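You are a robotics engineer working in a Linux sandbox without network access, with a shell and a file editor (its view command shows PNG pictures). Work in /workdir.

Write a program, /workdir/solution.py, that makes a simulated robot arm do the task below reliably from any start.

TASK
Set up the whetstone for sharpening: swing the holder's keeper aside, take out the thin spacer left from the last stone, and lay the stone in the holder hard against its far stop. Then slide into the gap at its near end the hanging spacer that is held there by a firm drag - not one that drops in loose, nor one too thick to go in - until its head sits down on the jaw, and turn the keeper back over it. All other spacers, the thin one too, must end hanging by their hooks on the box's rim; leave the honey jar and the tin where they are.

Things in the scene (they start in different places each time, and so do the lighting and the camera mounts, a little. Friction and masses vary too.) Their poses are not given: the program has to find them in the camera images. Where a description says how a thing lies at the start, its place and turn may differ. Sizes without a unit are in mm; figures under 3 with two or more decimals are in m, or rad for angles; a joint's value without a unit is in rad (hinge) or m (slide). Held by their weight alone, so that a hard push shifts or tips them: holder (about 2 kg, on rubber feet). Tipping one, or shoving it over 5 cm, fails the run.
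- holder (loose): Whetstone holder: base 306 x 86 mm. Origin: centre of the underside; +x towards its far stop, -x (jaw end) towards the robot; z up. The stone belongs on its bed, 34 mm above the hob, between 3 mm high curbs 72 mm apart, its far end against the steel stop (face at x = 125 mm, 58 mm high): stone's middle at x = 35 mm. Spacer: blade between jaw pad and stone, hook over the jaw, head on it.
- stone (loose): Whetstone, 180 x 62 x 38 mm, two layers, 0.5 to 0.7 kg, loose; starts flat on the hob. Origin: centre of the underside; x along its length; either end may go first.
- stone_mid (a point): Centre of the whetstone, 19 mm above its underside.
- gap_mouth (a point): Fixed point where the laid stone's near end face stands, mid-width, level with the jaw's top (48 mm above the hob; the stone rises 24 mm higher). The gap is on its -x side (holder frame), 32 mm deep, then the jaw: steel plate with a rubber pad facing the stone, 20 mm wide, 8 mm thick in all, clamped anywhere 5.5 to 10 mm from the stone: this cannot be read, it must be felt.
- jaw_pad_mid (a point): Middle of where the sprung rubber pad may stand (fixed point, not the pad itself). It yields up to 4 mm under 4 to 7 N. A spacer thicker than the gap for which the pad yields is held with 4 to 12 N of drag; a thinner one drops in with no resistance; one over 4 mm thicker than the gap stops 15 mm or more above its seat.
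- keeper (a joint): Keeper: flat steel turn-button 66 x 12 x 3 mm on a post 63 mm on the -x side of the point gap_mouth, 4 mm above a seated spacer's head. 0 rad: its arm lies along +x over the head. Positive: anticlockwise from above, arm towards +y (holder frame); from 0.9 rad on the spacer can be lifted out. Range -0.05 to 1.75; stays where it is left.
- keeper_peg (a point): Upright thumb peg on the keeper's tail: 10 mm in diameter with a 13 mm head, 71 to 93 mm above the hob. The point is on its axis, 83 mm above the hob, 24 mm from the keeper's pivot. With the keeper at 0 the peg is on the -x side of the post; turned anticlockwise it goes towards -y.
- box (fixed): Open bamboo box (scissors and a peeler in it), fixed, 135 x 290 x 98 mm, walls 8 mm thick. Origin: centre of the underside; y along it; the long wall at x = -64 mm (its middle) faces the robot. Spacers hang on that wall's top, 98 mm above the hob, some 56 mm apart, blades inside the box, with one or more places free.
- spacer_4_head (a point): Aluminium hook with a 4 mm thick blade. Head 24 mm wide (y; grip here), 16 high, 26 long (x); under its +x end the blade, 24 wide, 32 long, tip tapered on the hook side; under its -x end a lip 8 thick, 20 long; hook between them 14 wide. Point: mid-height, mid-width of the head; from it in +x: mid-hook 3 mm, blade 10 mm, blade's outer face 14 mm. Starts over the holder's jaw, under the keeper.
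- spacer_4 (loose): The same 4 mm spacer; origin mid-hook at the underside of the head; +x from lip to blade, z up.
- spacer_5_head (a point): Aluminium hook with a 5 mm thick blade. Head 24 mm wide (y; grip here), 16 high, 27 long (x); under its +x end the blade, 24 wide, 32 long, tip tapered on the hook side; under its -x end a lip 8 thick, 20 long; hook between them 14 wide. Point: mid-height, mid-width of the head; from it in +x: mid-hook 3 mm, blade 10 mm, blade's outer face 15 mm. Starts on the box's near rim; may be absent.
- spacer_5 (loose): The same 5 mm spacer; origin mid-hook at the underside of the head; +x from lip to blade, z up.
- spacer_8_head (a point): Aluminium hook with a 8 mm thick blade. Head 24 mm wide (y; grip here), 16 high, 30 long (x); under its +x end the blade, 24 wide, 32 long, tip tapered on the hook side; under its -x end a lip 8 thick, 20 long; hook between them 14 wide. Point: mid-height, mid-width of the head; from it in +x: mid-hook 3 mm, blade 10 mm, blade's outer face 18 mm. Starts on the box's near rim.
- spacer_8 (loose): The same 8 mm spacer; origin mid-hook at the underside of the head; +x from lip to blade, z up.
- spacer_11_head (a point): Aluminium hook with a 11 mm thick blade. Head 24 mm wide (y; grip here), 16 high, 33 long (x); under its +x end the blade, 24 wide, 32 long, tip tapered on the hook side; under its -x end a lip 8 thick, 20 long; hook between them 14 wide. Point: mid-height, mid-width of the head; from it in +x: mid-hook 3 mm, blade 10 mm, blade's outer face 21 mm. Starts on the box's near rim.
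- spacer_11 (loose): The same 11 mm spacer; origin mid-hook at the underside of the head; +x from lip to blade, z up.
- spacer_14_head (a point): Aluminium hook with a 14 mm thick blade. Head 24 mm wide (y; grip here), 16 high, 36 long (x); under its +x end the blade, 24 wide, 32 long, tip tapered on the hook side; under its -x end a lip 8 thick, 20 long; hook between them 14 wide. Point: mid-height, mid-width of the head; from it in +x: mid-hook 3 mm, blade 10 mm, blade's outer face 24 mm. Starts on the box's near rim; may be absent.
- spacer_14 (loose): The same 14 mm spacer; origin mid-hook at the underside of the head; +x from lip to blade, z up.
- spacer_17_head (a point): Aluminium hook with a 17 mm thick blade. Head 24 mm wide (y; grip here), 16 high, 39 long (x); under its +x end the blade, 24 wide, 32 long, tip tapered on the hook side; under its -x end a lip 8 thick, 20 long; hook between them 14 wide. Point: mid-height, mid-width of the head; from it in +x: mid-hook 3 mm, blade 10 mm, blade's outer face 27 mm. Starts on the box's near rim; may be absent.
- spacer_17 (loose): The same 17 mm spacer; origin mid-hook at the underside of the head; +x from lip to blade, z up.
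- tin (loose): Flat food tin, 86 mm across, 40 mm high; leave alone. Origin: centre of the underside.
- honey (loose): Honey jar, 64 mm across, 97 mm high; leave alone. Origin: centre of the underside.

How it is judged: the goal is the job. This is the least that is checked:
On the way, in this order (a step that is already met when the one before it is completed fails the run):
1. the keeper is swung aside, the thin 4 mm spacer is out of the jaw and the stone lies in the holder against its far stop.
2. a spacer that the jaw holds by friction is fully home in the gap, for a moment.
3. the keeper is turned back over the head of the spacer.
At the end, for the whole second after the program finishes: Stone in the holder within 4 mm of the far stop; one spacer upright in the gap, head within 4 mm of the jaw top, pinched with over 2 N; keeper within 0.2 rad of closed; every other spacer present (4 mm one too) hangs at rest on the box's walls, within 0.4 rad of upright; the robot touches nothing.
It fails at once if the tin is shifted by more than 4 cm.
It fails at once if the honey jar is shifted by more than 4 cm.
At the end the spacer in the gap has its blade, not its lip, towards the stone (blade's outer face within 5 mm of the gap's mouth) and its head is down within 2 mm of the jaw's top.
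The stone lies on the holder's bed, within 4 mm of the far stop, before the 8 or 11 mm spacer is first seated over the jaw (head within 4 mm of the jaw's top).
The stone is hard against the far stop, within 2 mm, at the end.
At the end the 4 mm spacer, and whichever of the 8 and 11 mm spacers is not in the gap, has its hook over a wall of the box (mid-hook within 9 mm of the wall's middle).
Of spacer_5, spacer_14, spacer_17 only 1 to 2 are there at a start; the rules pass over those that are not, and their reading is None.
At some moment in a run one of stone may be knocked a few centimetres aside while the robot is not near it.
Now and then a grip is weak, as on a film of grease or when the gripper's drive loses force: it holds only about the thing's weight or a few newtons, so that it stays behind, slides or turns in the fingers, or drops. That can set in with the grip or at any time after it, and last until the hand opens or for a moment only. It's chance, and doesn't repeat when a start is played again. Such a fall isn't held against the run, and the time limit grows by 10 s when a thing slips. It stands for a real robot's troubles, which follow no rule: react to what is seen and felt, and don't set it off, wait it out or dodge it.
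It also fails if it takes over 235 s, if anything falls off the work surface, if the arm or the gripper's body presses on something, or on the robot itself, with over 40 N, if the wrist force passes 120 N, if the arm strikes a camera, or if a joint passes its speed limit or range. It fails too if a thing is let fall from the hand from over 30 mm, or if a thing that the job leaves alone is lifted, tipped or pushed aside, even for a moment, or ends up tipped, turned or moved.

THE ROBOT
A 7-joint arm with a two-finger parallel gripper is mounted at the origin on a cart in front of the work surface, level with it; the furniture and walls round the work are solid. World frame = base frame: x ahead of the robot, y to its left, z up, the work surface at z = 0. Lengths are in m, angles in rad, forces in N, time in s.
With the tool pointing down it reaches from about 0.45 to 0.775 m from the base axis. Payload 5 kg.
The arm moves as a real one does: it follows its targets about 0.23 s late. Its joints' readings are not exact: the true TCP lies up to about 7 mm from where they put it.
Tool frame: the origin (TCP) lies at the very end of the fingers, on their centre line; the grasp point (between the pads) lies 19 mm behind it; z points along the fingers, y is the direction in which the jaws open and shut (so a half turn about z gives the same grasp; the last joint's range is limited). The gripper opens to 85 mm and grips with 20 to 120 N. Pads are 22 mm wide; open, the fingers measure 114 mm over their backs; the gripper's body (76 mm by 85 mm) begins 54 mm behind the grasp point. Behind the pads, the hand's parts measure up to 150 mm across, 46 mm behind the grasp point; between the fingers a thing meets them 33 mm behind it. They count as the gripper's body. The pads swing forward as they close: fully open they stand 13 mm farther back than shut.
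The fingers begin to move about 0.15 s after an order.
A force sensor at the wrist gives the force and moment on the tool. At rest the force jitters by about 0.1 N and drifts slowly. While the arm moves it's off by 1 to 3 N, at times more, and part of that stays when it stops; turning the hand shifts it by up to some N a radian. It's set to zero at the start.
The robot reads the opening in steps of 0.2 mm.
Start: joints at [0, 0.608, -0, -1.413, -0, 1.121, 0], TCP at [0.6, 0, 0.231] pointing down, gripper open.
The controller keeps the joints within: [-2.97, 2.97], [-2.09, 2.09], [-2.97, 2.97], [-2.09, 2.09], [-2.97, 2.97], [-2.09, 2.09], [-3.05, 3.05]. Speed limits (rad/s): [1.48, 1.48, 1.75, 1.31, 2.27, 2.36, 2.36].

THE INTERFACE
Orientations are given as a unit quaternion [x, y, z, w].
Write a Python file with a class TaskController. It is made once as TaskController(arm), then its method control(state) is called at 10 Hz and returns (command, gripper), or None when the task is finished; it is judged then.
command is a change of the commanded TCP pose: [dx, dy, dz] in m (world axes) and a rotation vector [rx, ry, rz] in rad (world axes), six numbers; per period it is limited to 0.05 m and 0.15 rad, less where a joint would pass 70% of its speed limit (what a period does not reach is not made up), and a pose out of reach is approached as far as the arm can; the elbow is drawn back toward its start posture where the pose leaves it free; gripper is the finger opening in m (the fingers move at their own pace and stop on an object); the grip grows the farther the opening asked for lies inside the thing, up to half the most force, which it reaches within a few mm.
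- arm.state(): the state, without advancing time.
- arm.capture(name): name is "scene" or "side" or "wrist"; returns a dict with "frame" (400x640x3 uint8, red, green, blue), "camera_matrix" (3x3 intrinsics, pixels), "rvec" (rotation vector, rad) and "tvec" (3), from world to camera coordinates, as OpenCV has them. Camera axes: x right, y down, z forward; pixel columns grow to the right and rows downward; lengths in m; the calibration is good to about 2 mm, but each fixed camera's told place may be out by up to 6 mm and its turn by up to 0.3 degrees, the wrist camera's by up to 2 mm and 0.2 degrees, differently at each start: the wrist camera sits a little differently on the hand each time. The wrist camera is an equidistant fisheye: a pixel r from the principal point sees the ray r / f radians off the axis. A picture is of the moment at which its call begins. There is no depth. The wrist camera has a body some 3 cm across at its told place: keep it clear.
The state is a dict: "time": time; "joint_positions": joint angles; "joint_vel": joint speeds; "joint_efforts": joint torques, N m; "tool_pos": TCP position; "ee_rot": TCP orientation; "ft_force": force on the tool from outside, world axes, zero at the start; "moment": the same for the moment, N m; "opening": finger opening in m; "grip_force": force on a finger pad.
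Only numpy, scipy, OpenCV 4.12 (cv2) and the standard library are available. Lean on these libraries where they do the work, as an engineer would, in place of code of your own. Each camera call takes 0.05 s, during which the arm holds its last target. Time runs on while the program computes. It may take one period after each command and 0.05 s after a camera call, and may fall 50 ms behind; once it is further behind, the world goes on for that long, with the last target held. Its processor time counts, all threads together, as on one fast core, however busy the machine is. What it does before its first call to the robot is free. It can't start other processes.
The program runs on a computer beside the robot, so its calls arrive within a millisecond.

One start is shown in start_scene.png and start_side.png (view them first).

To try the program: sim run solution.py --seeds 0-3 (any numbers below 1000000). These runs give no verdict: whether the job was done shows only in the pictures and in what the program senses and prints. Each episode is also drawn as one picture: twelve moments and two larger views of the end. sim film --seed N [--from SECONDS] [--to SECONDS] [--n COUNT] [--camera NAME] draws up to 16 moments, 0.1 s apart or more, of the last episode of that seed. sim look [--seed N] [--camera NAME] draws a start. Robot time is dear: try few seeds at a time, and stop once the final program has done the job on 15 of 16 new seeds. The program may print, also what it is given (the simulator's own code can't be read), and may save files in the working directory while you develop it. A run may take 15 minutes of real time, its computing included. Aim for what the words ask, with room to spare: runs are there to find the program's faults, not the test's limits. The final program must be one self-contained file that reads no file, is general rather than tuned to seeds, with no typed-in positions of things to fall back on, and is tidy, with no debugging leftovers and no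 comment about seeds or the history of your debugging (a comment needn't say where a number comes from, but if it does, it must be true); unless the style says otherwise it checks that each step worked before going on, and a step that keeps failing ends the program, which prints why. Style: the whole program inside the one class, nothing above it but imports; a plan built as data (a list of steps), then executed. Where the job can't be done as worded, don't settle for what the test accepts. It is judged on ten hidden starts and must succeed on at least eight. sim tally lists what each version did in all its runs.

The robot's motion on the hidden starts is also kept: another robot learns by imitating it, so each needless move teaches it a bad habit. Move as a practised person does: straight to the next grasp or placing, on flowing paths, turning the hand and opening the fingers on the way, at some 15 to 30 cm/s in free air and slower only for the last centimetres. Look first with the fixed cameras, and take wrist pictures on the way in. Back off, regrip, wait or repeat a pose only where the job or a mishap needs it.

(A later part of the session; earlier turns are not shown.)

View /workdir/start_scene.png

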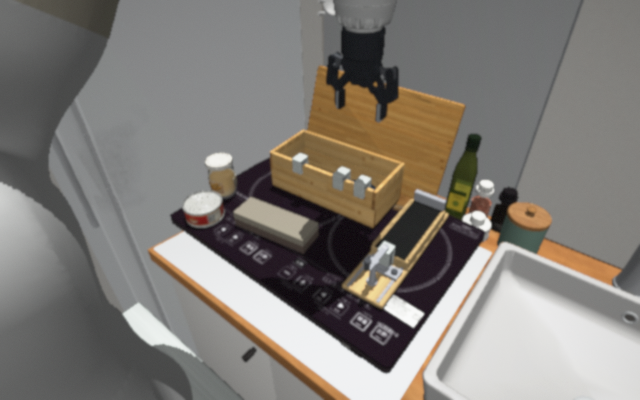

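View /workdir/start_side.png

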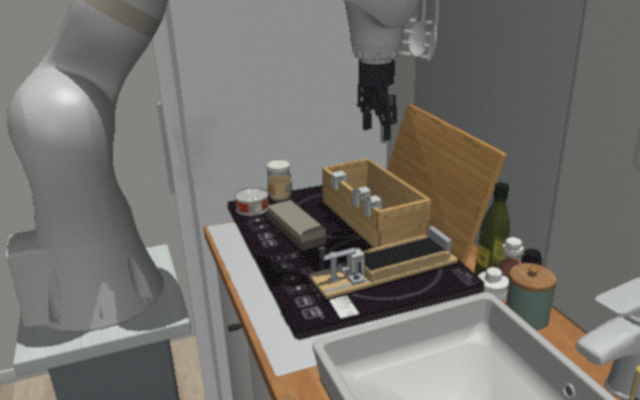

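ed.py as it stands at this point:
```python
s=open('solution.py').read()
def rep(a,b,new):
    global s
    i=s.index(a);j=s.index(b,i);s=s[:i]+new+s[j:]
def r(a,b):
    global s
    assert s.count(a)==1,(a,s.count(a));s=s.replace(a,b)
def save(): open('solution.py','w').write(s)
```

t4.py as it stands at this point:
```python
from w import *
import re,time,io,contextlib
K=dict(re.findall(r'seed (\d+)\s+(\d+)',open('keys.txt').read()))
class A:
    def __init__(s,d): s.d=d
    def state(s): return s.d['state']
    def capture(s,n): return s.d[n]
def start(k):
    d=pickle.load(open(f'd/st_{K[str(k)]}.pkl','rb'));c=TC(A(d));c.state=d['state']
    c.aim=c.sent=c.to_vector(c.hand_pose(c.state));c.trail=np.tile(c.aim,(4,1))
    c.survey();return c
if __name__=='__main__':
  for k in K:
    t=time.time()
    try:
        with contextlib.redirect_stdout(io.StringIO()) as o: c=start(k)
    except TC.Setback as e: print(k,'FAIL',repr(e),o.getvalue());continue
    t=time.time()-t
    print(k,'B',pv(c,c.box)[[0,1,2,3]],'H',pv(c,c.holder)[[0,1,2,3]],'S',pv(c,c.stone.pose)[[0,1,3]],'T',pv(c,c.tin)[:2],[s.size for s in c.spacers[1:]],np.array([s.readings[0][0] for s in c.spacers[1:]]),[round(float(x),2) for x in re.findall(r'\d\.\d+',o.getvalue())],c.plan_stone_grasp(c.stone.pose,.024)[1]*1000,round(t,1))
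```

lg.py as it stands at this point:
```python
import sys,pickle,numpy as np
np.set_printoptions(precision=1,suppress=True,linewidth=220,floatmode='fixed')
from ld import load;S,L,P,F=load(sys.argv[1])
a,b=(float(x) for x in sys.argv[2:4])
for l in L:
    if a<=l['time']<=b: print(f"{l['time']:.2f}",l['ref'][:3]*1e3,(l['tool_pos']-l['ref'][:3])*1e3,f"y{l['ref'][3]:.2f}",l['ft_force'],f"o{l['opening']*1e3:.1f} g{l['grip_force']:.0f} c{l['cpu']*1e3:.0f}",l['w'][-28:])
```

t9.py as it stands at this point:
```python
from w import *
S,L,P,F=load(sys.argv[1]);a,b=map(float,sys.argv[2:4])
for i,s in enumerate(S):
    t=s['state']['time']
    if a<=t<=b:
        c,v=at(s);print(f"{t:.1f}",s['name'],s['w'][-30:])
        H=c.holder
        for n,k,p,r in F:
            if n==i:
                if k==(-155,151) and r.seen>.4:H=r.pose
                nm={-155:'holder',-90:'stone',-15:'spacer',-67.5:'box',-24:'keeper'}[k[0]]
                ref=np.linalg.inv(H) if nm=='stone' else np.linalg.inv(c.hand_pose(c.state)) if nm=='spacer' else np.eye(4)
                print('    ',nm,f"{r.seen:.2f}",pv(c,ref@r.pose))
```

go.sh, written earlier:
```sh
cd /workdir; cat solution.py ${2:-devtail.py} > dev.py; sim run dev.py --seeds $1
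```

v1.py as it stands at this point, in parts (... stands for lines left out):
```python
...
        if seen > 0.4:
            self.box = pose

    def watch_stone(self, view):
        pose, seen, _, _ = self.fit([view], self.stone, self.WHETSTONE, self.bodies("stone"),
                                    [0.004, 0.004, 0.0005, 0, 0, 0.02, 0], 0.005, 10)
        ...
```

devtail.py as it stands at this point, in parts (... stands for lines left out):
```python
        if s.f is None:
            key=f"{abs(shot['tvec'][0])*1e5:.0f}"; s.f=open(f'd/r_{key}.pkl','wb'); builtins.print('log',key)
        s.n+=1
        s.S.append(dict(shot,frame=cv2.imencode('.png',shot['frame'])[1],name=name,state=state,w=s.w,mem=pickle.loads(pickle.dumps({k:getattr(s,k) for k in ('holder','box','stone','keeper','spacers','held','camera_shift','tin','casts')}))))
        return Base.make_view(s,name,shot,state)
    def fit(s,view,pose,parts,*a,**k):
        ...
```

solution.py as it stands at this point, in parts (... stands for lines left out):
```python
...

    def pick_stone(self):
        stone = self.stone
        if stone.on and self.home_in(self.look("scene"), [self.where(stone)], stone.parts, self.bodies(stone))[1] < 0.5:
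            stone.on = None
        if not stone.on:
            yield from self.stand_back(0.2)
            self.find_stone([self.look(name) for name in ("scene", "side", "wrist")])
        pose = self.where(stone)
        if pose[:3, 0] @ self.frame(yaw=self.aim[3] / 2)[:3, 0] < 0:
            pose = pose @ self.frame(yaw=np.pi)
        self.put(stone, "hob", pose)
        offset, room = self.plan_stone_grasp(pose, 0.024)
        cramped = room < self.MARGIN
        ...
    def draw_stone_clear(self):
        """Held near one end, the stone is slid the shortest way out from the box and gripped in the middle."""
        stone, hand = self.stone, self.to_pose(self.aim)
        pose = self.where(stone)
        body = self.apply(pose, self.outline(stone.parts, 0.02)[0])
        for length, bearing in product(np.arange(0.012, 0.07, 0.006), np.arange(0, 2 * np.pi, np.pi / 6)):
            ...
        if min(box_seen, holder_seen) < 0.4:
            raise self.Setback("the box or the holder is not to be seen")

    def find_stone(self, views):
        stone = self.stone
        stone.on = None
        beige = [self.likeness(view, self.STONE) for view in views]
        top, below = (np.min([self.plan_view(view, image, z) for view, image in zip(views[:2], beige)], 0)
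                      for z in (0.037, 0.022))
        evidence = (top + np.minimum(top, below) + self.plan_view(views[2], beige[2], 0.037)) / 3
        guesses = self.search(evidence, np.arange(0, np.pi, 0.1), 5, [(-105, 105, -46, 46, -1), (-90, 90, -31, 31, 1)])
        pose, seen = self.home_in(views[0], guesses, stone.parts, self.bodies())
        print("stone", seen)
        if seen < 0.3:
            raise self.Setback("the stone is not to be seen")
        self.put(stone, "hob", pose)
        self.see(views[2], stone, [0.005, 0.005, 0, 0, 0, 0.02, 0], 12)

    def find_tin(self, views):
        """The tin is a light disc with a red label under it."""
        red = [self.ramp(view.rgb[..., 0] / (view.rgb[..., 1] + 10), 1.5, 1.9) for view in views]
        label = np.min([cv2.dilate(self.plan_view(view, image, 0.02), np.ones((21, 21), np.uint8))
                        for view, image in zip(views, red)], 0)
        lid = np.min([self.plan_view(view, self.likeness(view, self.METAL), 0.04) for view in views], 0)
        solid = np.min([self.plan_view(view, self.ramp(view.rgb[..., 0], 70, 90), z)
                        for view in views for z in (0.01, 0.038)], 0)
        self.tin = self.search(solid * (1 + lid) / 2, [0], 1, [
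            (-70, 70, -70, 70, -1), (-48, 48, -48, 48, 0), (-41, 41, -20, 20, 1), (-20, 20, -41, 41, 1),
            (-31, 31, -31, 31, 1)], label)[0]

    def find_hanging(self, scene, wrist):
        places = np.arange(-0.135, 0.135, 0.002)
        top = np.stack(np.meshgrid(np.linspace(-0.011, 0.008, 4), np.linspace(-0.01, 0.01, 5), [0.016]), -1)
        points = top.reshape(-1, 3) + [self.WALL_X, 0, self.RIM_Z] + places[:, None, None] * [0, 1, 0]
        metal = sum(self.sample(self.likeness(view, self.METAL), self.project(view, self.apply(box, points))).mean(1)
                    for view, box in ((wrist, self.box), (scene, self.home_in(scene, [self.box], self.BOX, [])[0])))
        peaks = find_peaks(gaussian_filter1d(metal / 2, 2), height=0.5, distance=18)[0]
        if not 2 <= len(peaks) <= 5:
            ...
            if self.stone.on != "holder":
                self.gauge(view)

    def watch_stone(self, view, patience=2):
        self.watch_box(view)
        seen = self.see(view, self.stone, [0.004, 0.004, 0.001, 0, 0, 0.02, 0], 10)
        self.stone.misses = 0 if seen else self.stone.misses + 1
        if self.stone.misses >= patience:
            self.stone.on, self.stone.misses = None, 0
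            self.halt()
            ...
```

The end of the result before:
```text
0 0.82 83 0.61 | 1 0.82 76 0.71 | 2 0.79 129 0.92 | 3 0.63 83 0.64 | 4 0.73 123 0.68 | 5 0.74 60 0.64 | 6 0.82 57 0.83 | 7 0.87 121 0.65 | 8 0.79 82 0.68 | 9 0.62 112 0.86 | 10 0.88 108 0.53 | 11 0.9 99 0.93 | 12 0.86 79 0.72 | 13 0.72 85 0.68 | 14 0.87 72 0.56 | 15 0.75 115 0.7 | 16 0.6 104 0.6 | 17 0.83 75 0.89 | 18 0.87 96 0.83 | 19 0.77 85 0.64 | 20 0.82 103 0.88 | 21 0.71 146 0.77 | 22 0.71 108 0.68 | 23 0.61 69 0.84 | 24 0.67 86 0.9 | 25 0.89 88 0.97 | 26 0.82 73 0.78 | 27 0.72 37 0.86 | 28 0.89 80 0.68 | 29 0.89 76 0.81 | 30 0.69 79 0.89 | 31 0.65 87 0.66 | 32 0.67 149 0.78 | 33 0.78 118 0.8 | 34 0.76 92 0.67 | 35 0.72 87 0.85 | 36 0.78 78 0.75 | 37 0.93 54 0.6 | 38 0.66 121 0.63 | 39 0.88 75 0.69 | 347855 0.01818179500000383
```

```bash
cd /workdir && python3 - <<'E'
from ed import *
rep('''        if stone.on and self.home_in(''','''        pose = self.where(stone)
        if pose[:3, 0] @''','''        if not stone.on:
            yield from self.stand_back(0.2)
        scene = self.look("scene")
        pose, seen = self.home_in(scene, [self.where(stone)], stone.parts, self.bodies(stone))
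        if not stone.on or seen < 0.5 or np.linalg.norm((pose - self.where(stone))[:3, 3]) > 0.012:
            self.find_stone([scene, self.look("side"), self.look("wrist")])
''')
rep('    def find_stone(self','    def find_tin(','''    def find_stone(self, views):
        """Look for the stone flat on the hob and, unless it is plainly there, higher up and at a slant."""
        stone, (scene, _, wrist) = self.stone, views
        stone.on = None
        beige, others = [self.likeness(view, self.STONE) for view in views], self.bodies()

        def guesses(level, count):
            top, below = (np.min([self.plan_view(view, image, level + z) for view, image in zip(views[:2], beige)], 0)
                          for z in (0.037, 0.022))
            evidence = (top + np.minimum(top, below) + self.plan_view(wrist, beige[2], level + 0.037)) / 3
            return [self.shifted(pose, level) for pose in self.search(
                evidence, np.arange(0, np.pi, 0.1), count, [(-105, 105, -46, 46, -1), (-90, 90, -31, 31, 1)])]

        def judge(pose, free):
            for doubt, reach in ((1.0, 14), (0.4, 6)):
                sigma = np.array([0.005, 0.005, 0.005 * free, 0.1 * free, 0.06 * free, 0.03, 0]) * doubt
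                near = self.fit(wrist, pose, stone.parts, others, sigma, 0.006, reach)
                pose = near.pose
            far = self.fit(scene, pose, stone.parts, others, [0.004, 0.004, 0.002, 0, 0, 0.008, 0], 0.008, 4)
            return near.seen + far.seen - 0.1 * free, pose

        found = [judge(self.home_in(scene, guesses(0, 5), stone.parts, others)[0], False)]
        if found[0][0] < 1.15:
            slants = [(0, 0), (0.2, 0), (-0.2, 0), (0, 0.35), (0, -0.35)]
            found += [judge(pose @ self.to_pose([0, 0, 0, 0, *slant]), True)
                      for level in (0.017, self.BED_Z, 0.05) for pose in guesses(level, 2) for slant in slants]
        merit, pose = max(found, key=lambda candidate: candidate[0])
        print("stone", merit, len(found), self.to_vector(pose))
        if merit < 0.7:
            raise self.Setback("the stone is not to be seen")
        self.put(stone, "hob", pose)

''')
r('''        seen = self.see(view, self.stone, [0.004, 0.004, 0.001, 0, 0, 0.02, 0], 10)
''','''        slant = 0.02 * (self.where(self.stone)[2, 2] < 0.999)
        seen = self.see(view, self.stone, [0.004, 0.004, 0.001, slant, slant, 0.02, 0], 10)
''')
r('def watch_stone(self, view, patience=2)','def watch_stone(self, view)')
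r('>= patience','> 1')
save()
s=open('/workdir/devtail.py').read()
s=s.replace("cv2.imencode('.png',shot['frame'])[1]","cv2.imencode('.jpg',shot['frame'],[cv2.IMWRITE_JPEG_QUALITY,98,cv2.IMWRITE_JPEG_SAMPLING_FACTOR,cv2.IMWRITE_JPEG_SAMPLING_FACTOR_444])[1]").replace("s.f=open(","s.key=key; s.f=open(")
open('/workdir/devtail.py','w').write(s)
open('/workdir/inj.py','w').write(s+'''
    # key: (thing, which grip of it, first tick, ticks, opening)
    FAULTS=FAULT_TABLE
    tick=0; prev=None; grips=None
    def tamper(s,st,r):
        if s.grips is None: s.grips={}
        if s.held is not s.prev and s.held:
            s.tick=0; s.cur=s.held.name; s.grips[s.cur]=s.grips.get(s.cur,0)+1
        s.prev=s.held; s.tick+=1
        for name,nth,a,n,o in s.FAULTS.get(s.key,[]):
            if r and s.held and s.cur.startswith(name) and s.grips[s.cur]==nth and a<=s.tick<a+n:
                if s.tick==a: builtins.print('INJECT',st['time'],name)
                return r[0],o
        return r
''')
E
cat > goi.sh <<'E'
cd /workdir; python3 - "$2" <<'F'
import sys
open('tail2.py','w').write(open('inj.py').read().replace('FAULT_TABLE',sys.argv[1]))
F
sh go.sh $1 tail2.py
E
python3 t4.py | cut -c1-200 | awk '{print $1,$(NF-6),$(NF-5),$(NF-4),$(NF-3),$(NF-2),$(NF-1),$NF}' | head -40 | tr '\n' ';'
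sh goi.sh 0,13,14,15 "{'30510':[('stone',1,1,4,.066)],'31693':[('stone',1,15,3,.068)],'31053':[('stone',1,19,3,.068)],'31126':[('stone',1,23,3,.068)]}"
```

```text
0 0.72, 1.41, 0.4, 0.1, 0.7] 47.92587810800987 0.9;1 0.87, 1.38, 0.4, 0.1, 1.2] 56.16434212597744 0.9;2 0.7, 0.78, 1.72, 0.4, 0.9] 46.8950436192443 0.9;3 0.81, 1.26, 0.4, 0.1, 1.7] 56.217352008379265 0.9;4 0.8, 0.78, 1.32, 0.5, 1.5] 18.265617213304775 0.9;5 0.85, 1.27, 0.4, 0.1, 1.8] 42.504398863451264 0.9;6 0.87, 1.49, 0.4, 0.1, 2.4] 49.58294131337694 1.0;7 0.81, 0.79, 1.42, 0.5, 1.9] 1.4850402199290262 0.9;8 0.89, 1.1, 0.4, 0.1, 1.2] 59.00000000674444 2.1;9 0.87, 0.85, 1.45, 0.4, 2.3] 61.625655561427806 0.9;10 0.79, 0.77, 1.44, 0.5, 1.7] 9.484778503049407 0.9;11 0.75, 0.79, 1.72, 0.4, 2.2] 52.93036525379731 1.0;12 0.81, 0.81, 1.41, 0.4, 1.3] 7.2310066186059325 1.0;13 0.84, 1.36, 0.4, 0.1, 1.7] 30.324516712551887 1.0;14 0.85, 0.88, 1.45, 0.4, 2.9] 65.40785252948073 1.2;15 0.74, 1.35, 0.5, 0.1, 1.1] 26.442957261505914 0.9;16 0.72, 0.85, 1.17, 0.4, 0.1] 47.20207181851699 0.8;17 0.77, 1.67, 0.4, 0.1, 1.5] 80.32842936714509 0.8;18 0.75, 1.31, 0.5, 0.1, 0.9, 0.1] 37.734949992294425;19 0.78, 1.39, 0.4, 0.1, 2.1] 87.16169260942567 0.8;20 0.75, 0.75, 1.58, 0.4, 1.5] 26.93176525893311 0.9;21 0.73, 0.8, 1.51, 0.4, 2.5] 41.6229450767684 0.9;22 0.83, 1.37, 0.4, 0.1, 1.8] 42.7189923554573 0.9;23 0.84, 1.3, 0.4, 0.1, 2.7] 47.45330720877585 0.9;24 0.83, 1.44, 0.5, 0.1, 1.7] 15.408066476939153 1.0;25 0.81, 1.35, 0.4, 0.1, 1.3] 22.359770011061833 0.8;26 0.78, 1.6, 0.4, 0.1, 1.5] 79.60331698094913 0.9;27 0.82, 1.36, 0.4, 0.1, 0.2] 17.218836563675087 0.9;28 0.81, 1.57, 0.4, 0.1, 1.4] 39.50903174274113 0.9;29 0.77, 1.37, 0.4, 0.1, 2.5] 71.3497242796158 0.9;30 0.83, 1.51, 0.4, 0.1, 1.9] 58.99999999928001 0.9;31 0.8, 1.24, 0.4, 0.1, 1.8] 28.53512916345622 0.9;32 0.78, 0.85, 1.41, 0.5, 2.6] 37.18695076596079 1.0;33 0.82, 1.51, 0.5, 0.1, 1.8] 42.03906355397324 0.9;34 0.86, 0.85, 1.39, 0.4, 2.1] 30.668446757731914 0.9;35 0.9, 1.27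, 0.4, 0.1, 1.7] 15.583336686447867 0.9;36 0.78, 1.54, 0.4, 0.1, 1.7] 46.385894821253395 0.9;37 0.81, 0.83, 1.37, 0.4, 1.6] 3.3315637281343715 0.9;38 0.84, 0.87, 1.13, 0.4, 1.6] 40.623794820280175 2.2;39 0.87, 1.13, 0.4, 0.1, 1.4] 32.29995030118589 2.1;seed 0: ran (34.52 s, 0.27 s of it while the program computed)
  peaks (forces smoothed over 0.04 s; joint_speed as a share of its limit): {'wrist_N': 31.0, 'joint_speed': 0.41}
  printed:
    log 30510
    fix 0.7859 0.7625 0.7224
    stone 1.4087 1 [ 0.4187  0.0964  0.      0.6844 -0.      0.    ]
    keeper 1.2375 0.7292
    INJECT 11.8167 stone
      weak 12.0 stone 0.0 0.065604
      weak 12.1 stone 0.0 0.066066
      weak 12.2 stone 0.0 0.066066
      weak 12.3 stone 0.0 0.066066
    12.9 s, lay the stone: the stone slipped out of the fingers
    stone 1.399 1 [0.4193 0.0941 0.     0.6893 0.     0.    ]
      weak 24.1 8 mm spacer 11.8 0.023562
      weak 24.2 8 mm spacer 11.8 0.023562
      weak 24.3 8 mm spacer 11.8 0.023562
      weak 24.4 8 mm spacer 11.8 0.023562
      weak 24.6 8 mm spacer 11.8 0.023562
      weak 24.7 8 mm spacer 11.8 0.023562
      weak 24.8 8 mm spacer 11.8 0.023562
      weak 24.9 8 mm spacer 11.8 0.023562
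      weak 25.0 8 mm spacer 11.8 0.023562
      weak 25.1 8 mm spacer 11.8 0.023562
      weak 25.3 8 mm spacer 11.8 0.023562
      weak 25.4 8 mm spacer 11.8 0.023562
      weak 25.5 8 mm spacer 11.8 0.023562
      weak 25.6 8 mm spacer 11.8 0.023562
      weak 25.7 8 mm spacer 11.8 0.023562
      weak 25.8 8 mm spacer 11.8 0.023562
      weak 25.9 8 mm spacer 11.8 0.023562
      weak 26.0 8 mm spacer 11.8 0.023562
      weak 26.1 8 mm spacer 11.8 0.023562
      weak 26.2 8 mm spacer 11.8 0.023562
      weak 26.3 8 mm spacer 11.8 0.023562
      weak 26.4 8 mm spacer 11.7 0.023562
      weak 26.5 8 mm spacer 11.6 0.023562
      weak 26.6 8 mm spacer 11.5 0.023562
      weak 26.7 8 mm spacer 11.4 0.023562
      weak 26.8 8 mm spacer 11.4 0.023562
      weak 26.9 8 mm spacer 11.4 0.023562
      weak 27.0 8 mm spacer 11.4 0.023562
      weak 27.1 8 mm spacer 11.4 0.023562
      weak 27.2 8 mm spacer 11.4 0.023562
      weak 27.3 8 mm spacer 11.2 0.023562
      weak 27.4 8 mm spacer 11.0 0.023562
    gap 8 4.8274 -0.0017 [-3.5942  1.562  23.9791]
    keeper 0.0099 0.7983
seed 13: ran (26.16 s, 0.86 s of it while the program computed)
  peaks (forces smoothed over 0.04 s; joint_speed as a share of its limit): {'wrist_N': 122.86, 'joint_speed': 0.57}
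  printed:
    log 31693
    fix 0.7597 0.7931 0.8358
    stone 1.3577 1 [ 0.4237  0.0611 -0.      1.6604  0.     -0.    ]
    keeper 1.3103 0.7201
    INJECT 13.7083 stone
    slid 13.9083 0.62 0.8774 [-0.0003  0.0003 -0.006  -0.0034  0.0063 -0.    ]
      weak 13.9 stone 0.0 0.066682
      weak 14.1 stone 0.0 0.068068
      weak 14.2 stone 0.0 0.068068
      weak 14.3 stone 0.0 0.062216
    14.9 s, lay the stone: the stone slipped out of the fingers
    stone 1.1977 31 [ 0.501  -0.0382  0.0195  2.4493  0.1837  0.1134]
    23.5 s, lay the stone: the hand ran into something
    24.3 s, lay the stone: the hand ran into something
    25.1 s, lay the stone: the hand ran into something
    25.9 s, lay the stone: the hand ran into something
    Giving up: could not lay the stone.
seed 14: stopped at 14.24 s: the force at the wrist passed 120 N (14.24 s, 0.28 s of it while the program computed)
  peaks (forces smoothed over 0.04 s; joint_speed as a share of its limit): {'wrist_N': 121.24, 'joint_speed': 0.4}
  printed:
    log 31053
    fix 0.7378 0.8457 0.8798
    stone 1.4456 1 [ 0.4254  0.0485  0.      2.9064 -0.     -0.    ]
    keeper 1.2489 0.6205
    INJECT 13.4833 stone
      weak 13.7 stone 0.0 0.066836
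      weak 13.8 stone 0.0 0.068068
      weak 14.0 stone 0.0 0.068068
      weak 14.1 stone 0.0 0.062216
seed 15: stopped at 15.39 s: the force at the wrist passed 120 N (15.39 s, 0.25 s of it while the program computed)
  peaks (forces smoothed over 0.04 s; joint_speed as a share of its limit): {'wrist_N': 133.2, 'joint_speed': 0.39}
  printed:
    log 31126
    fix 0.8355 0.7805 0.7388
    stone 1.3529 1 [ 0.456   0.0856  0.      1.1302 -0.      0.    ]
    keeper 1.2068 0.6783
    slid 6.85 0.2384 0.8571 [-0.0015  0.0024 -0.0014  0.0004  0.0128  0.    ]
    INJECT 14.75 stone
      weak 14.9 stone 0.0 0.066836
      weak 15.1 stone 0.0 0.068068
      weak 15.2 stone 0.0 0.068068
      weak 15.3 stone 0.0 0.062216
seed 0 drawn, picture: /workdir/pics/film_79_0.png
seed 13 drawn, picture: /workdir/pics/film_79_13.png
seed 14 drawn, picture: /workdir/pics/film_79_14.png
seed 15 drawn, picture: /workdir/pics/film_79_15.png
4 run
```

View /workdir/pics/film_79_13.png

```bash
cd /workdir && python3 lg.py 31693 13.6 26.2 | cut -c1-140;  python3 lg.py 31126 14.5 16 | cut -c1-140; python3 t9.py 31126 6 8
```

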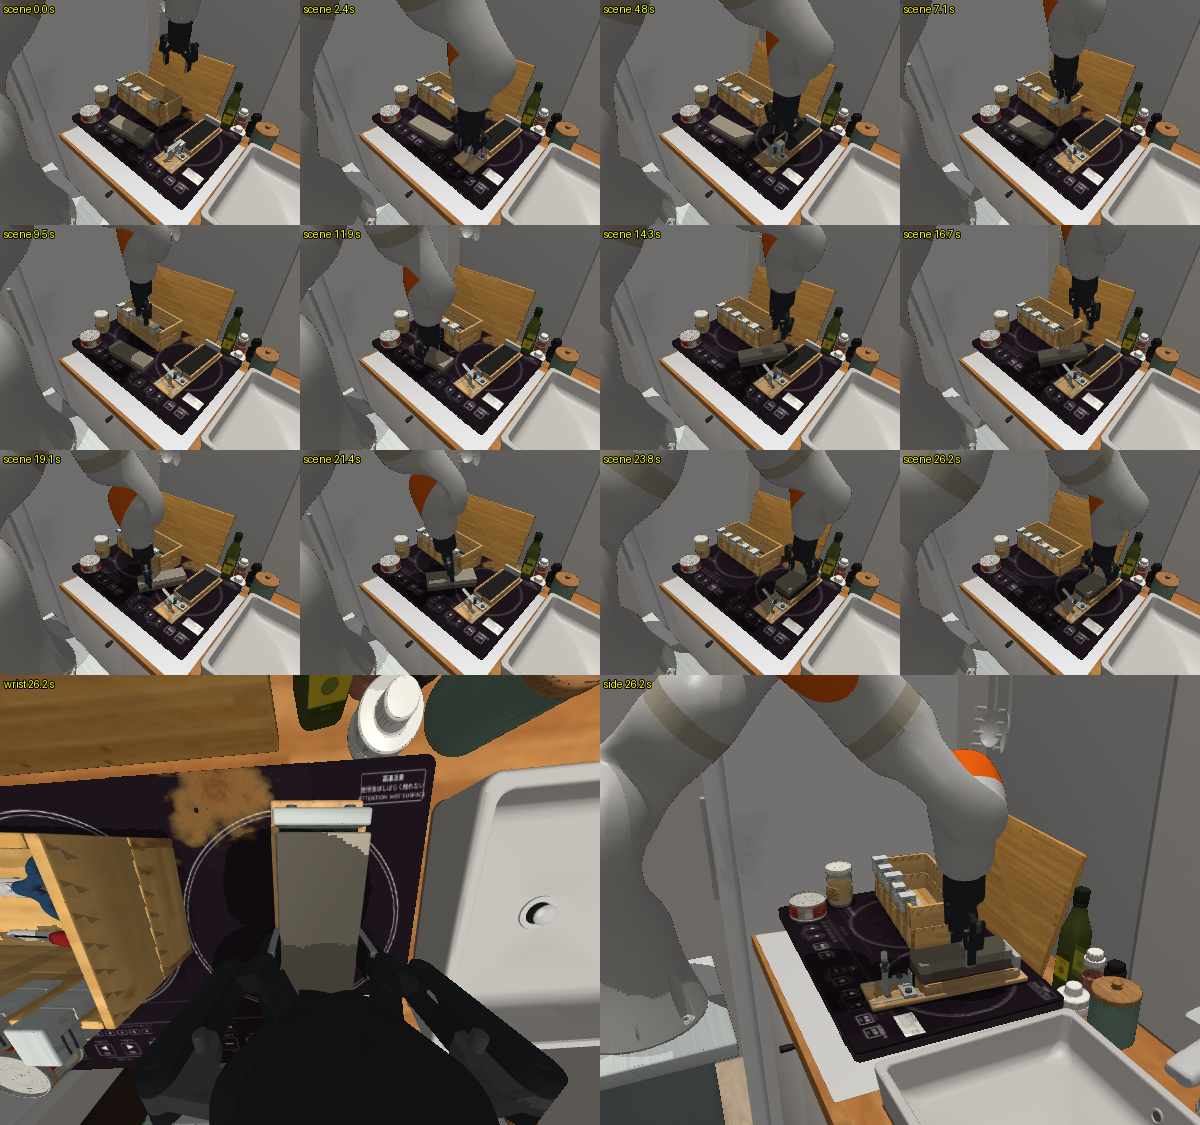

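```text
13.71 [500.9 -46.3 135.1] [-30.9  43.6  -0.2] y-0.73 [ 0.5  0.5 -6.2] o61.1 g67 c0 lay_stone/reach/move
13.81 [511.3 -60.7 135.1] [-32.6  46.0  -0.2] y-0.63 [ 0.9  0.1 -7.0] o61.1 g67 c0 lay_stone/reach/move
13.91 [522.0 -75.1 139.1] [-33.8  47.6  -4.2] y-0.53 [0.0 0.5 0.6] o66.7 g0 c134 lay_stone/reach/move
14.06 [532.4 -89.5 139.6] [-31.0  43.8  -4.4] y-0.43 [-0.2  0.8  0.3] o68.1 g0 c0 lay_stone/reach/move
14.16 [ 542.8 -103.9  140.1] [-32.6  46.2  -4.0] y-0.33 [ 0.2  1.2 -0.2] o68.1 g0 c0 lay_stone/reach/move
14.26 [ 553.6 -118.1  140.6] [-33.9  47.6  -3.2] y-0.23 [ 0.7  0.7 -0.5] o62.2 g0 c130 lay_stone/reach/move
14.41 [ 551.3 -115.3  140.5] [-18.4  26.5  -1.2] y-0.25 [0.2 1.0 0.2] o50.1 g0 c1 h/move/send/check_hold/pause
14.51 [ 551.3 -115.3  140.5] [-10.6  15.6  -0.5] y-0.25 [ 0.7 -0.6 -0.2] o50.1 g0 c1 h/move/send/check_hold/pause
14.61 [ 551.3 -115.3  140.5] [-5.6  8.4 -0.3] y-0.25 [ 1.1 -0.9 -0.2] o55.9 g0 c0 h/move/send/check_hold/pause
14.71 [ 551.3 -115.3  140.5] [-2.9  4.3 -0.2] y-0.25 [ 0.3 -0.0  0.0] o70.1 g0 c0 h/move/send/check_hold/pause
14.81 [ 551.3 -115.3  140.5] [-1.4  2.1 -0.1] y-0.25 [ 0.2 -0.0 -0.0] o75.9 g0 c1 h/move/send/check_hold/pause
14.91 [ 551.3 -115.3  155.4] [ -0.7   1.0 -14.9] y-0.25 [ 0.0  0.2 -0.2] o75.9 g0 c0 e/pick_stone/stand_back/move
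15.01 [ 551.3 -115.3  170.3] [ -0.4   0.5 -29.0] y-0.25 [ 0.2  0.1 -1.0] o75.9 g0 c0 e/pick_stone/stand_back/move
15.11 [ 551.3 -115.3  185.1] [ -0.2   0.2 -39.7] y-0.25 [ 0.1  0.0 -1.3] o75.9 g0 c0 e/pick_stone/stand_back/move
15.21 [ 551.3 -115.3  200.0] [ -0.1   0.1 -46.2] y-0.25 [-0.2 -0.3 -1.4] o75.9 g0 c0 e/pick_stone/stand_back/move
15.31 [ 551.3 -115.3  200.0] [  0.2  -0.1 -33.8] y-0.25 [ 0.1 -0.0  0.1] o75.9 g0 c0 /pick_stone/stand_back/pause
15.41 [ 551.3 -115.3  200.0] [  0.4  -0.1 -20.6] y-0.25 [0.5 0.4 0.8] o75.9 g0 c0 /pick_stone/stand_back/pause
15.51 [ 540.8 -101.0  188.8] [ 10.9 -14.4   1.0] y-0.30 [0.1 0.4 0.6] o75.9 g0 c2032 _stone/pick_stone/reach/move
16.36 [528.0 -83.5 176.9] [ 22.8 -31.1  26.0] y-0.36 [ 0.9 -0.6  0.6] o75.9 g0 c0 _stone/pick_stone/reach/move
16.46 [515.0 -66.0 165.1] [ 33.0 -44.5  33.4] y-0.43 [ 1.4 -0.8  0.7] o73.2 g0 c216 _stone/pick_stone/reach/move
16.61 [502.1 -48.5 153.2] [ 37.3 -49.8  34.9] y-0.49 [ 0.9 -1.0  0.4] o73.0 g0 c0 _stone/pick_stone/reach/move
16.71 [489.2 -30.9 141.4] [ 41.3 -54.5  37.2] y-0.55 [ 1.3 -0.6  0.4] o73.0 g0 c0 _stone/pick_stone/reach/move
16.81 [475.6 -13.1 129.8] [ 43.9 -56.8  37.8] y-0.61 [ 1.2  0.0 -0.0] o73.0 g0 c169 _stone/pick_stone/reach/move
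16.96 [464.5   2.0 117.5] [ 38.6 -49.5  34.9] y-0.66 [ 0.6 -0.1  0.2] o73.0 g0 c0 _stone/pick_stone/reach/move
17.06 [460.1   8.1 103.5] [ 32.1 -40.8  38.9] y-0.68 [0.1 1.0 0.2] o73.0 g0 c0 _stone/pick_stone/reach/move
17.16 [457.8   9.6  92.8] [ 23.3 -27.4  38.7] y-0.69 [-0.3  1.0 -0.4] o73.0 g0 c169 _stone/pick_stone/reach/move
17.31 [458.4   7.8  84.1] [ 9.7 -8.8 31.9] y-0.69 [ 0.4  1.4 -0.1] o73.0 g0 c1 _stone/pick_stone/reach/move
17.41 [459.0   6.0  75.4] [ 3.9 -0.8 30.8] y-0.69 [ 0.1  1.4 -0.1] o73.0 g0 c0 _stone/pick_stone/reach/move
17.51 [459.7   3.8  67.1] [ 0.5  3.8 29.3] y-0.69 [-0.3  0.7 -0.4] o73.0 g0 c149 _stone/pick_stone/reach/move
17.66 [460.3   2.0  58.4] [-1.4  5.5 25.8] y-0.69 [-0.1  1.0 -0.0] o73.0 g0 c0 _stone/pick_stone/reach/move
17.76 [460.9   0.2  49.7] [-1.7  6.0 27.2] y-0.69 [ 0.3 -0.0  0.1] o73.0 g0 c0 _stone/pick_stone/reach/move
17.86 [461.3  -1.4  41.0] [-1.6  5.9 28.2] y-0.69 [-0.2  0.2  0.4] o73.0 g0 c122 _stone/pick_stone/reach/move
18.01 [461.9  -3.2  32.3] [-1.4  5.3 26.1] y-0.69 [0.2 0.4 0.3] o73.0 g0 c0 _stone/pick_stone/reach/move
18.11 [462.5  -5.0  23.6] [-1.6  5.6 27.5] y-0.69 [ 0.6  0.6 -0.0] o73.0 g0 c0 _stone/pick_stone/reach/move
18.21 [463.1  -6.8  15.0] [-1.7  5.8 28.3] y-0.70 [ 0.2  0.2 -0.3] o73.0 g0 c103 _stone/pick_stone/reach/move
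18.36 [463.1  -6.8  15.0] [-1.0  3.6 17.3] y-0.70 [ 0.3  1.0 -0.0] o73.0 g0 c0 stone/pick_stone/reach/pause
18.46 [463.1  -6.8  15.0] [-0.6  2.2 10.5] y-0.70 [ 0.6  0.7 -0.5] o73.0 g0 c0 stone/pick_stone/reach/pause
18.56 [463.1  -6.8  15.0] [-0.3  1.1  5.1] y-0.70 [ 0.3  0.0 -0.7] o73.0 g0 c1 _stone/pick_stone/grip/pause
18.66 [463.1  -6.8  15.0] [-0.1  0.4  1.9] y-0.70 [ 0.6  0.2 -0.7] o73.0 g0 c0 _stone/pick_stone/grip/pause
18.76 [463.1  -6.8  15.0] [-0.1  0.1  0.6] y-0.70 [ 0.4  0.4 -0.2] o67.3 g0 c0 _stone/pick_stone/grip/pause
18.86 [456.2  -2.8  15.2] [ 7.3 -3.7  0.3] y-0.70 [ 0.7  5.0 12.1] o61.9 g62 c184 _stone/draw_stone_clear/move
18.96 [449.2   1.2  15.3] [14.1 -7.6  0.1] y-0.70 [ 5.4 -0.8 10.3] o61.8 g62 c0 _stone/draw_stone_clear/move
19.06 [442.3   5.2  15.5] [ 19.3 -10.7  -0.1] y-0.70 [ 6.8 -2.3  7.1] o61.8 g63 c0 _stone/draw_stone_clear/move
19.16 [435.4   9.2  15.7] [ 22.2 -12.4  -0.3] y-0.70 [ 5.2 -1.4  3.9] o61.8 g63 c0 _stone/draw_stone_clear/move
19.26 [428.4  13.2  15.8] [ 23.1 -13.0  -0.4] y-0.70 [ 3.4 -0.9 -0.0] o61.8 g64 c1 _stone/draw_stone_clear/move
19.36 [421.5  17.2  16.0] [ 23.2 -13.1  -0.6] y-0.70 [ 1.9  0.1 -3.7] o61.8 g65 c0 _stone/draw_stone_clear/move
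19.46 [421.5  17.2  16.0] [16.3 -9.2 -0.5] y-0.70 [ 0.4  0.3 -6.3] o61.8 g66 c0 stone/draw_stone_clear/pause
19.56 [421.5  17.2  16.0] [ 9.7 -5.5 -0.4] y-0.70 [-0.3  0.6 -7.1] o61.8 g66 c0 stone/draw_stone_clear/pause
19.66 [421.5  17.2  16.0] [ 4.7 -2.6 -0.3] y-0.70 [-0.1  0.4 -7.1] o61.8 g66 c0 stone/draw_stone_clear/pause
19.76 [421.5  17.2  16.0] [ 1.7 -1.0 -0.2] y-0.70 [ 0.0  0.8 -7.0] o61.8 g66 c0 aw_stone_clear/release/pause
19.86 [421.5  17.2  16.0] [ 0.6 -0.3 -0.1] y-0.70 [ 0.1  0.4 -7.0] o61.8 g66 c0 aw_stone_clear/release/pause
19.96 [421.5  17.6  18.0] [ 0.3 -0.5 -2.0] y-0.70 [0.3 0.6 0.1] o67.5 g0 c0 raw_stone_clear/release/move
20.06 [431.0   9.7  19.2] [-9.4  7.5 -3.1] y-0.70 [ 0.2  0.4 -0.2] o73.0 g0 c0 _stone/draw_stone_clear/move
20.16 [440.5   1.8  20.3] [-18.4  15.1  -3.8] y-0.69 [-0.5  0.6 -0.0] o73.0 g0 c0 _stone/draw_stone_clear/move
20.26 [450.0  -6.1  21.5] [-25.3  21.1  -4.1] y-0.69 [-0.7  0.9  0.0] o73.0 g0 c0 _stone/draw_stone_clear/move
20.36 [459.5 -14.1  22.7] [-29.4  24.7  -4.1] y-0.69 [-0.3  1.3 -0.4] o73.0 g0 c0 _stone/draw_stone_clear/move
20.46 [459.5 -14.1  22.7] [-21.4  18.3  -2.9] y-0.69 [ 0.4  0.5 -0.4] o73.0 g0 c1 stone/draw_stone_clear/pause
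20.56 [459.5 -14.1  22.7] [-13.0  11.3  -1.8] y-0.69 [ 1.2  0.2 -0.4] o73.0 g0 c0 stone/draw_stone_clear/pause
20.66 [459.5 -14.1  22.7] [-6.3  5.7 -0.9] y-0.69 [ 0.9  0.0 -0.4] o73.0 g0 c0 /draw_stone_clear/grip/pause
20.76 [459.5 -14.1  22.7] [-2.4  2.2 -0.4] y-0.69 [ 0.5 -0.5 -0.0] o73.0 g0 c0 /draw_stone_clear/grip/pause
20.86 [459.5 -14.1  22.7] [-0.7  0.9 -0.1] y-0.69 [6.5 8.6 4.9] o67.3 g3 c0 /draw_stone_clear/grip/pause
20.96 [459.5 -14.1  38.1] [ -0.1   0.9 -15.0] y-0.69 [-10.2  14.9  38.2] o60.7 g57 c6 lay_stone/reach/move
21.06 [459.5 -14.1  53.5] [ -0.0   0.7 -29.7] y-0.69 [ 0.8  0.1 -8.7] o60.1 g65 c0 lay_stone/reach/move
21.16 [459.5 -14.1  68.9] [ -0.3   0.1 -41.2] y-0.69 [ 0.4  0.4 -8.6] o60.1 g65 c1 lay_stone/reach/move
21.26 [459.5 -14.1  84.3] [ -0.2   0.1 -47.8] y-0.69 [ 1.3  0.6 -9.2] o60.1 g65 c0 lay_stone/reach/move
21.36 [459.5 -14.1  99.7] [  0.1   0.1 -50.4] y-0.69 [ 0.3  0.4 -7.9] o60.1 g65 c0 lay_stone/reach/move
21.46 [459.5 -14.1 115.0] [  0.3   0.1 -51.3] y-0.69 [ 0.4  0.8 -7.9] o60.1 g65 c0 lay_stone/reach/move
21.56 [466.6 -22.3 130.9] [ -6.7   8.3 -52.2] y-0.65 [ 0.3  0.6 -7.3] o60.1 g65 c80 lay_stone/reach/move
21.71 [479.5 -37.2 135.0] [-19.2  22.9 -36.0] y-0.58 [ 0.2  0.9 -7.4] o60.1 g65 c1 lay_stone/reach/move
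21.81 [494.4 -54.5 135.0] [-31.9  37.7 -23.5] y-0.50 [-0.1  1.6 -6.8] o60.1 g65 c0 lay_stone/reach/move
21.91 [509.2 -71.9 135.1] [-41.0  48.7 -13.0] y-0.41 [-1.1  2.1 -6.5] o60.1 g65 c115 lay_stone/reach/move
22.06 [524.1 -89.2 135.1] [-42.9  51.2  -3.5] y-0.33 [ 0.1  1.7 -6.3] o60.1 g65 c0 lay_stone/reach/move
22.16 [ 539.0 -106.5  135.1] [-46.8  56.0  -1.4] y-0.24 [ 0.0  0.8 -7.8] o60.1 g65 c0 lay_stone/reach/move
22.26 [ 554.3 -123.6  134.9] [-48.9  58.3  -0.6] y-0.16 [ 0.1  1.1 -6.9] o60.1 g65 c122 lay_stone/reach/move
22.41 [ 563.1 -133.8  127.5] [-39.0  46.6   7.0] y-0.11 [-0.6  0.7 -6.7] o60.1 g65 c0 lay_stone/reach/move
22.51 [ 565.8 -136.9  112.7] [-29.4  35.7  21.5] y-0.09 [ 0.0  0.9 -6.1] o60.1 g65 c0 lay_stone/reach/move
22.61 [ 569.1 -139.8   97.7] [-21.1  25.2  34.1] y-0.08 [ 0.9 -0.9 -5.8] o60.1 g65 c126 lay_stone/reach/move
22.76 [ 571.3 -142.3   84.2] [-11.3  13.3  39.5] y-0.06 [ 0.9 -0.5 -6.2] o60.1 g65 c0 lay_stone/reach/move
22.86 [ 571.3 -142.3   75.5] [-6.7  7.8 38.6] y-0.06 [ 0.4 -0.5 -5.5] o60.1 g65 c0 lay_stone/reach/move
22.96 [ 571.3 -142.3   66.8] [-3.9  4.6 35.4] y-0.06 [ 0.7  0.2 -7.1] o60.1 g65 c43 lay_stone/reach/move
23.11 [ 571.3 -142.3   58.1] [-1.6  1.9 28.0] y-0.06 [ 1.3  0.3 -7.3] o60.1 g65 c0 lay_stone/reach/move
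23.21 [ 571.3 -142.3   49.5] [-0.9  1.1 27.8] y-0.06 [ 0.2 -0.3 -7.3] o60.1 g65 c0 lay_stone/reach/move
23.31 [ 571.4 -142.3   40.7] [-0.8  0.8 28.3] y-0.06 [-1.3  0.9 -2.5] o60.1 g64 c35 lay_stone/reach/move
23.46 [ 571.0 -140.9   75.8] [  0.0   0.0 -17.2] y-0.06 [-6.8 17.2 32.3] o59.9 g74 c2 lay_stone/reach/move
23.56 [ 571.4 -142.3   83.5] [  0.2   1.9 -28.0] y-0.06 [-6.7 15.6 43.8] o59.9 g83 c1 lay_stone/reach/move
23.66 [ 571.4 -142.3   74.9] [ -0.8   1.4 -15.5] y-0.06 [-0.4 -0.5 -9.0] o59.9 g77 c0 lay_stone/reach/move
23.76 [ 571.3 -142.3   66.2] [-0.8  1.3  1.0] y-0.06 [ 0.6  0.0 -6.8] o59.9 g77 c43 lay_stone/reach/move
23.91 [ 571.3 -142.3   57.6] [-0.6  1.0 17.3] y-0.06 [-0.2 -0.0 -5.6] o59.9 g77 c0 lay_stone/reach/move
24.01 [ 571.3 -142.3   49.1] [-0.6  0.8 24.5] y-0.06 [ 0.5 -0.2 -5.5] o59.9 g77 c0 lay_stone/reach/move
24.11 [ 571.4 -142.2   40.4] [-0.7  0.7 27.3] y-0.06 [ 0.3  0.1 -6.4] o59.9 g77 c41 lay_stone/reach/move
24.26 [ 570.6 -141.4   74.7] [  0.0   0.0 -17.3] y-0.06 [-1.1  0.6 -3.4] o59.9 g78 c3 lay_stone/reach/move
24.36 [ 571.4 -142.3   83.5] [ -0.6   1.0 -28.6] y-0.06 [-13.3   5.9  43.1] o59.9 g84 c1 lay_stone/reach/move
24.46 [ 571.4 -142.3   74.9] [ -1.1   1.1 -16.2] y-0.06 [-0.4  0.4 -8.6] o59.9 g78 c0 lay_stone/reach/move
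24.56 [ 571.3 -142.2   66.2] [-1.0  1.1  0.4] y-0.06 [ 0.1 -0.1 -6.6] o59.9 g78 c46 lay_stone/reach/move
24.71 [ 571.3 -142.2   57.6] [-0.8  0.9 17.1] y-0.06 [ 0.1 -0.1 -5.7] o59.9 g78 c0 lay_stone/reach/move
24.81 [ 571.3 -142.2   49.0] [-0.6  0.8 24.6] y-0.06 [ 0.2 -0.1 -5.5] o59.9 g78 c0 lay_stone/reach/move
24.91 [ 571.4 -142.2   40.3] [-0.7  0.7 27.4] y-0.06 [ 0.2  0.2 -6.3] o59.9 g78 c44 lay_stone/reach/move
25.06 [ 570.6 -141.4   74.6] [  0.0   0.0 -17.3] y-0.06 [ 0.1  0.4 -6.8] o59.9 g78 c2 lay_stone/reach/move
25.16 [ 571.4 -142.2   83.3] [ -0.8   0.8 -28.5] y-0.06 [-16.2   4.2  45.6] o59.9 g85 c2 lay_stone/reach/move
25.26 [ 571.4 -142.2   74.7] [ -1.1   1.1 -16.1] y-0.06 [-0.4  0.4 -8.7] o59.9 g78 c0 lay_stone/reach/move
25.36 [ 571.4 -142.2   66.1] [-1.0  1.1  0.4] y-0.06 [ 0.1  0.2 -7.0] o59.9 g78 c45 lay_stone/reach/move
25.51 [ 571.4 -142.2   57.5] [-0.7  0.9 17.0] y-0.06 [ 0.1 -0.4 -5.5] o59.9 g78 c0 lay_stone/reach/move
25.61 [ 571.4 -142.2   48.9] [-0.6  0.8 24.5] y-0.06 [ 0.2 -0.3 -6.1] o59.9 g78 c0 lay_stone/reach/move
25.71 [ 571.4 -142.2   40.2] [-0.7  0.8 27.3] y-0.06 [ 0.3  0.0 -6.6] o59.9 g78 c35 lay_stone/reach/move
25.86 [ 570.6 -141.4   59.2] [ 0.0  0.0 -2.0] y-0.06 [ 0.2  0.1 -6.5] o59.9 g78 c0 
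14.50 [ 576.0 -182.1  112.4] [-20.6  45.5  21.6] y-0.06 [-0.3 -0.1 -6.2] o61.1 g67 c2 lay_stone/reach/move
14.60 [ 580.1 -188.5   98.0] [-16.7  35.0  33.7] y-0.09 [ 0.5 -1.2 -6.2] o61.1 g67 c59 lay_stone/reach/move
14.75 [ 582.8 -194.5   84.0] [-10.8  22.4  39.3] y-0.12 [ 0.7 -2.0 -5.7] o61.1 g67 c2 lay_stone/reach/move
14.85 [ 582.8 -194.5   75.1] [-6.9 14.4 38.8] y-0.12 [ 0.7 -0.8 -5.8] o61.1 g67 c0 lay_stone/reach/move
14.95 [ 582.7 -194.1   66.1] [-3.7  7.9 36.0] y-0.12 [ 1.1 -0.6  0.2] o66.8 g0 c45 lay_stone/reach/move
15.10 [ 582.7 -194.1   57.2] [-0.8  2.1 29.1] y-0.12 [ 1.0 -0.6  0.5] o68.1 g0 c3 lay_stone/reach/move
15.20 [ 582.7 -194.1   48.3] [-0.0  0.3 28.9] y-0.12 [ 0.6 -0.3 -0.4] o68.1 g0 c2 lay_stone/reach/move
15.30 [ 582.7 -193.5   39.2] [ 0.1 -0.7 29.4] y-0.12 [ 0.4 -0.5  0.0] o62.2 g0 c44 lay_stone/reach/move
6.2 wrist clear_away/hang/reach/move
     box 0.70 [624.7 147.2   1.9  -1.4   0.    0. ]
     spacer 1.00 [ 50.3 217.5  33.6   4.9  -0.   -0. ]
     spacer 0.00 [ 40.3 332.6  33.6   4.9  -0.   -0. ]
     spacer 0.00 [ 35.5 387.3  33.6   5.2  -0.   -0. ]
6.5 wrist clear_away/hang/reach/move
     spacer 0.16 [ 2.5 -0.1 -4.5  0.  -0.  -0. ]
     spacer 0.40 [ 1.5  2.3 -5.7  0.   0.9 -0. ]
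     spacer 0.47 [ 1.4  2.4 -5.8  0.   0.8 -0. ]
     box 0.71 [624.2 148.    1.8  -1.3   0.    0. ]
     spacer 0.68 [ 48.9 212.7 -14.2   4.8  -0.   -0. ]
     spacer 0.00 [ 38.9 326.7 -14.2   4.9  -0.   -0. ]
     spacer 0.00 [ 34.2 381.4 -14.2   5.1  -0.   -0. ]
6.8 wrist clear_away/hang/reach/move
     spacer 0.24 [ 2.5  0.  -4.5  0.   0.  -0. ]
     spacer 0.80 [ 1.5  2.4 -5.8  0.   0.9 -0. ]
     spacer 0.86 [ 1.4  2.4 -6.   0.   0.7 -0. ]
     box 0.81 [623.9 148.1   1.3  -1.2   0.    0. ]
     spacer 0.78 [ 45.  180.3 -55.8   4.4   0.   -0. ]
     spacer 0.65 [ 36.2 294.6 -55.8   4.5   0.   -0. ]
     spacer 0.00 [ 31.6 349.  -55.8   4.7   0.    0. ]
7.2 wrist clear_away/hang/reach/move
     spacer 0.99 [ 1.6  2.4 -6.   0.1  0.7 -0. ]
     box 0.78 [624.  147.7   0.6  -1.2   0.    0. ]
     spacer 0.43 [ 35.  110.9 -61.9   2.9   0.2   0. ]
     spacer 0.61 [ 28.4 226.4 -61.9   3.    0.2   0. ]
     spacer 0.86 [ 25.9 279.3 -61.9   3.3   0.2   0. ]
7.5 wrist clear_away/hang/reach/move
     spacer 0.95 [ 1.5  2.3 -6.   0.1  0.7 -0. ]
     box 0.86 [623.8 147.3   0.1  -1.3   0.    0. ]
     spacer 0.45 [ 19.9  37.2 -62.8   1.3   0.5   0. ]
     spacer 0.45 [ 16.4 153.8 -62.8   1.5   0.5   0. ]
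     spacer 0.72 [ 15.  206.  -62.7   1.7   0.5   0. ]
7.9 wrist clear_away/hang/reach/move
     spacer 0.90 [ 1.5  2.3 -6.   0.1  0.7 -0. ]
     box 0.79 [623.6 146.8  -0.5  -1.3   0.    0. ]
     spacer 0.73 [  3.7 -29.4 -58.5  -0.    0.7  -0. ]
     spacer 0.68 [  3.2  86.7 -58.5   0.1   0.7  -0. ]
     spacer 0.76 [  2.9 141.3 -58.5   0.4   0.7   0. ]
```

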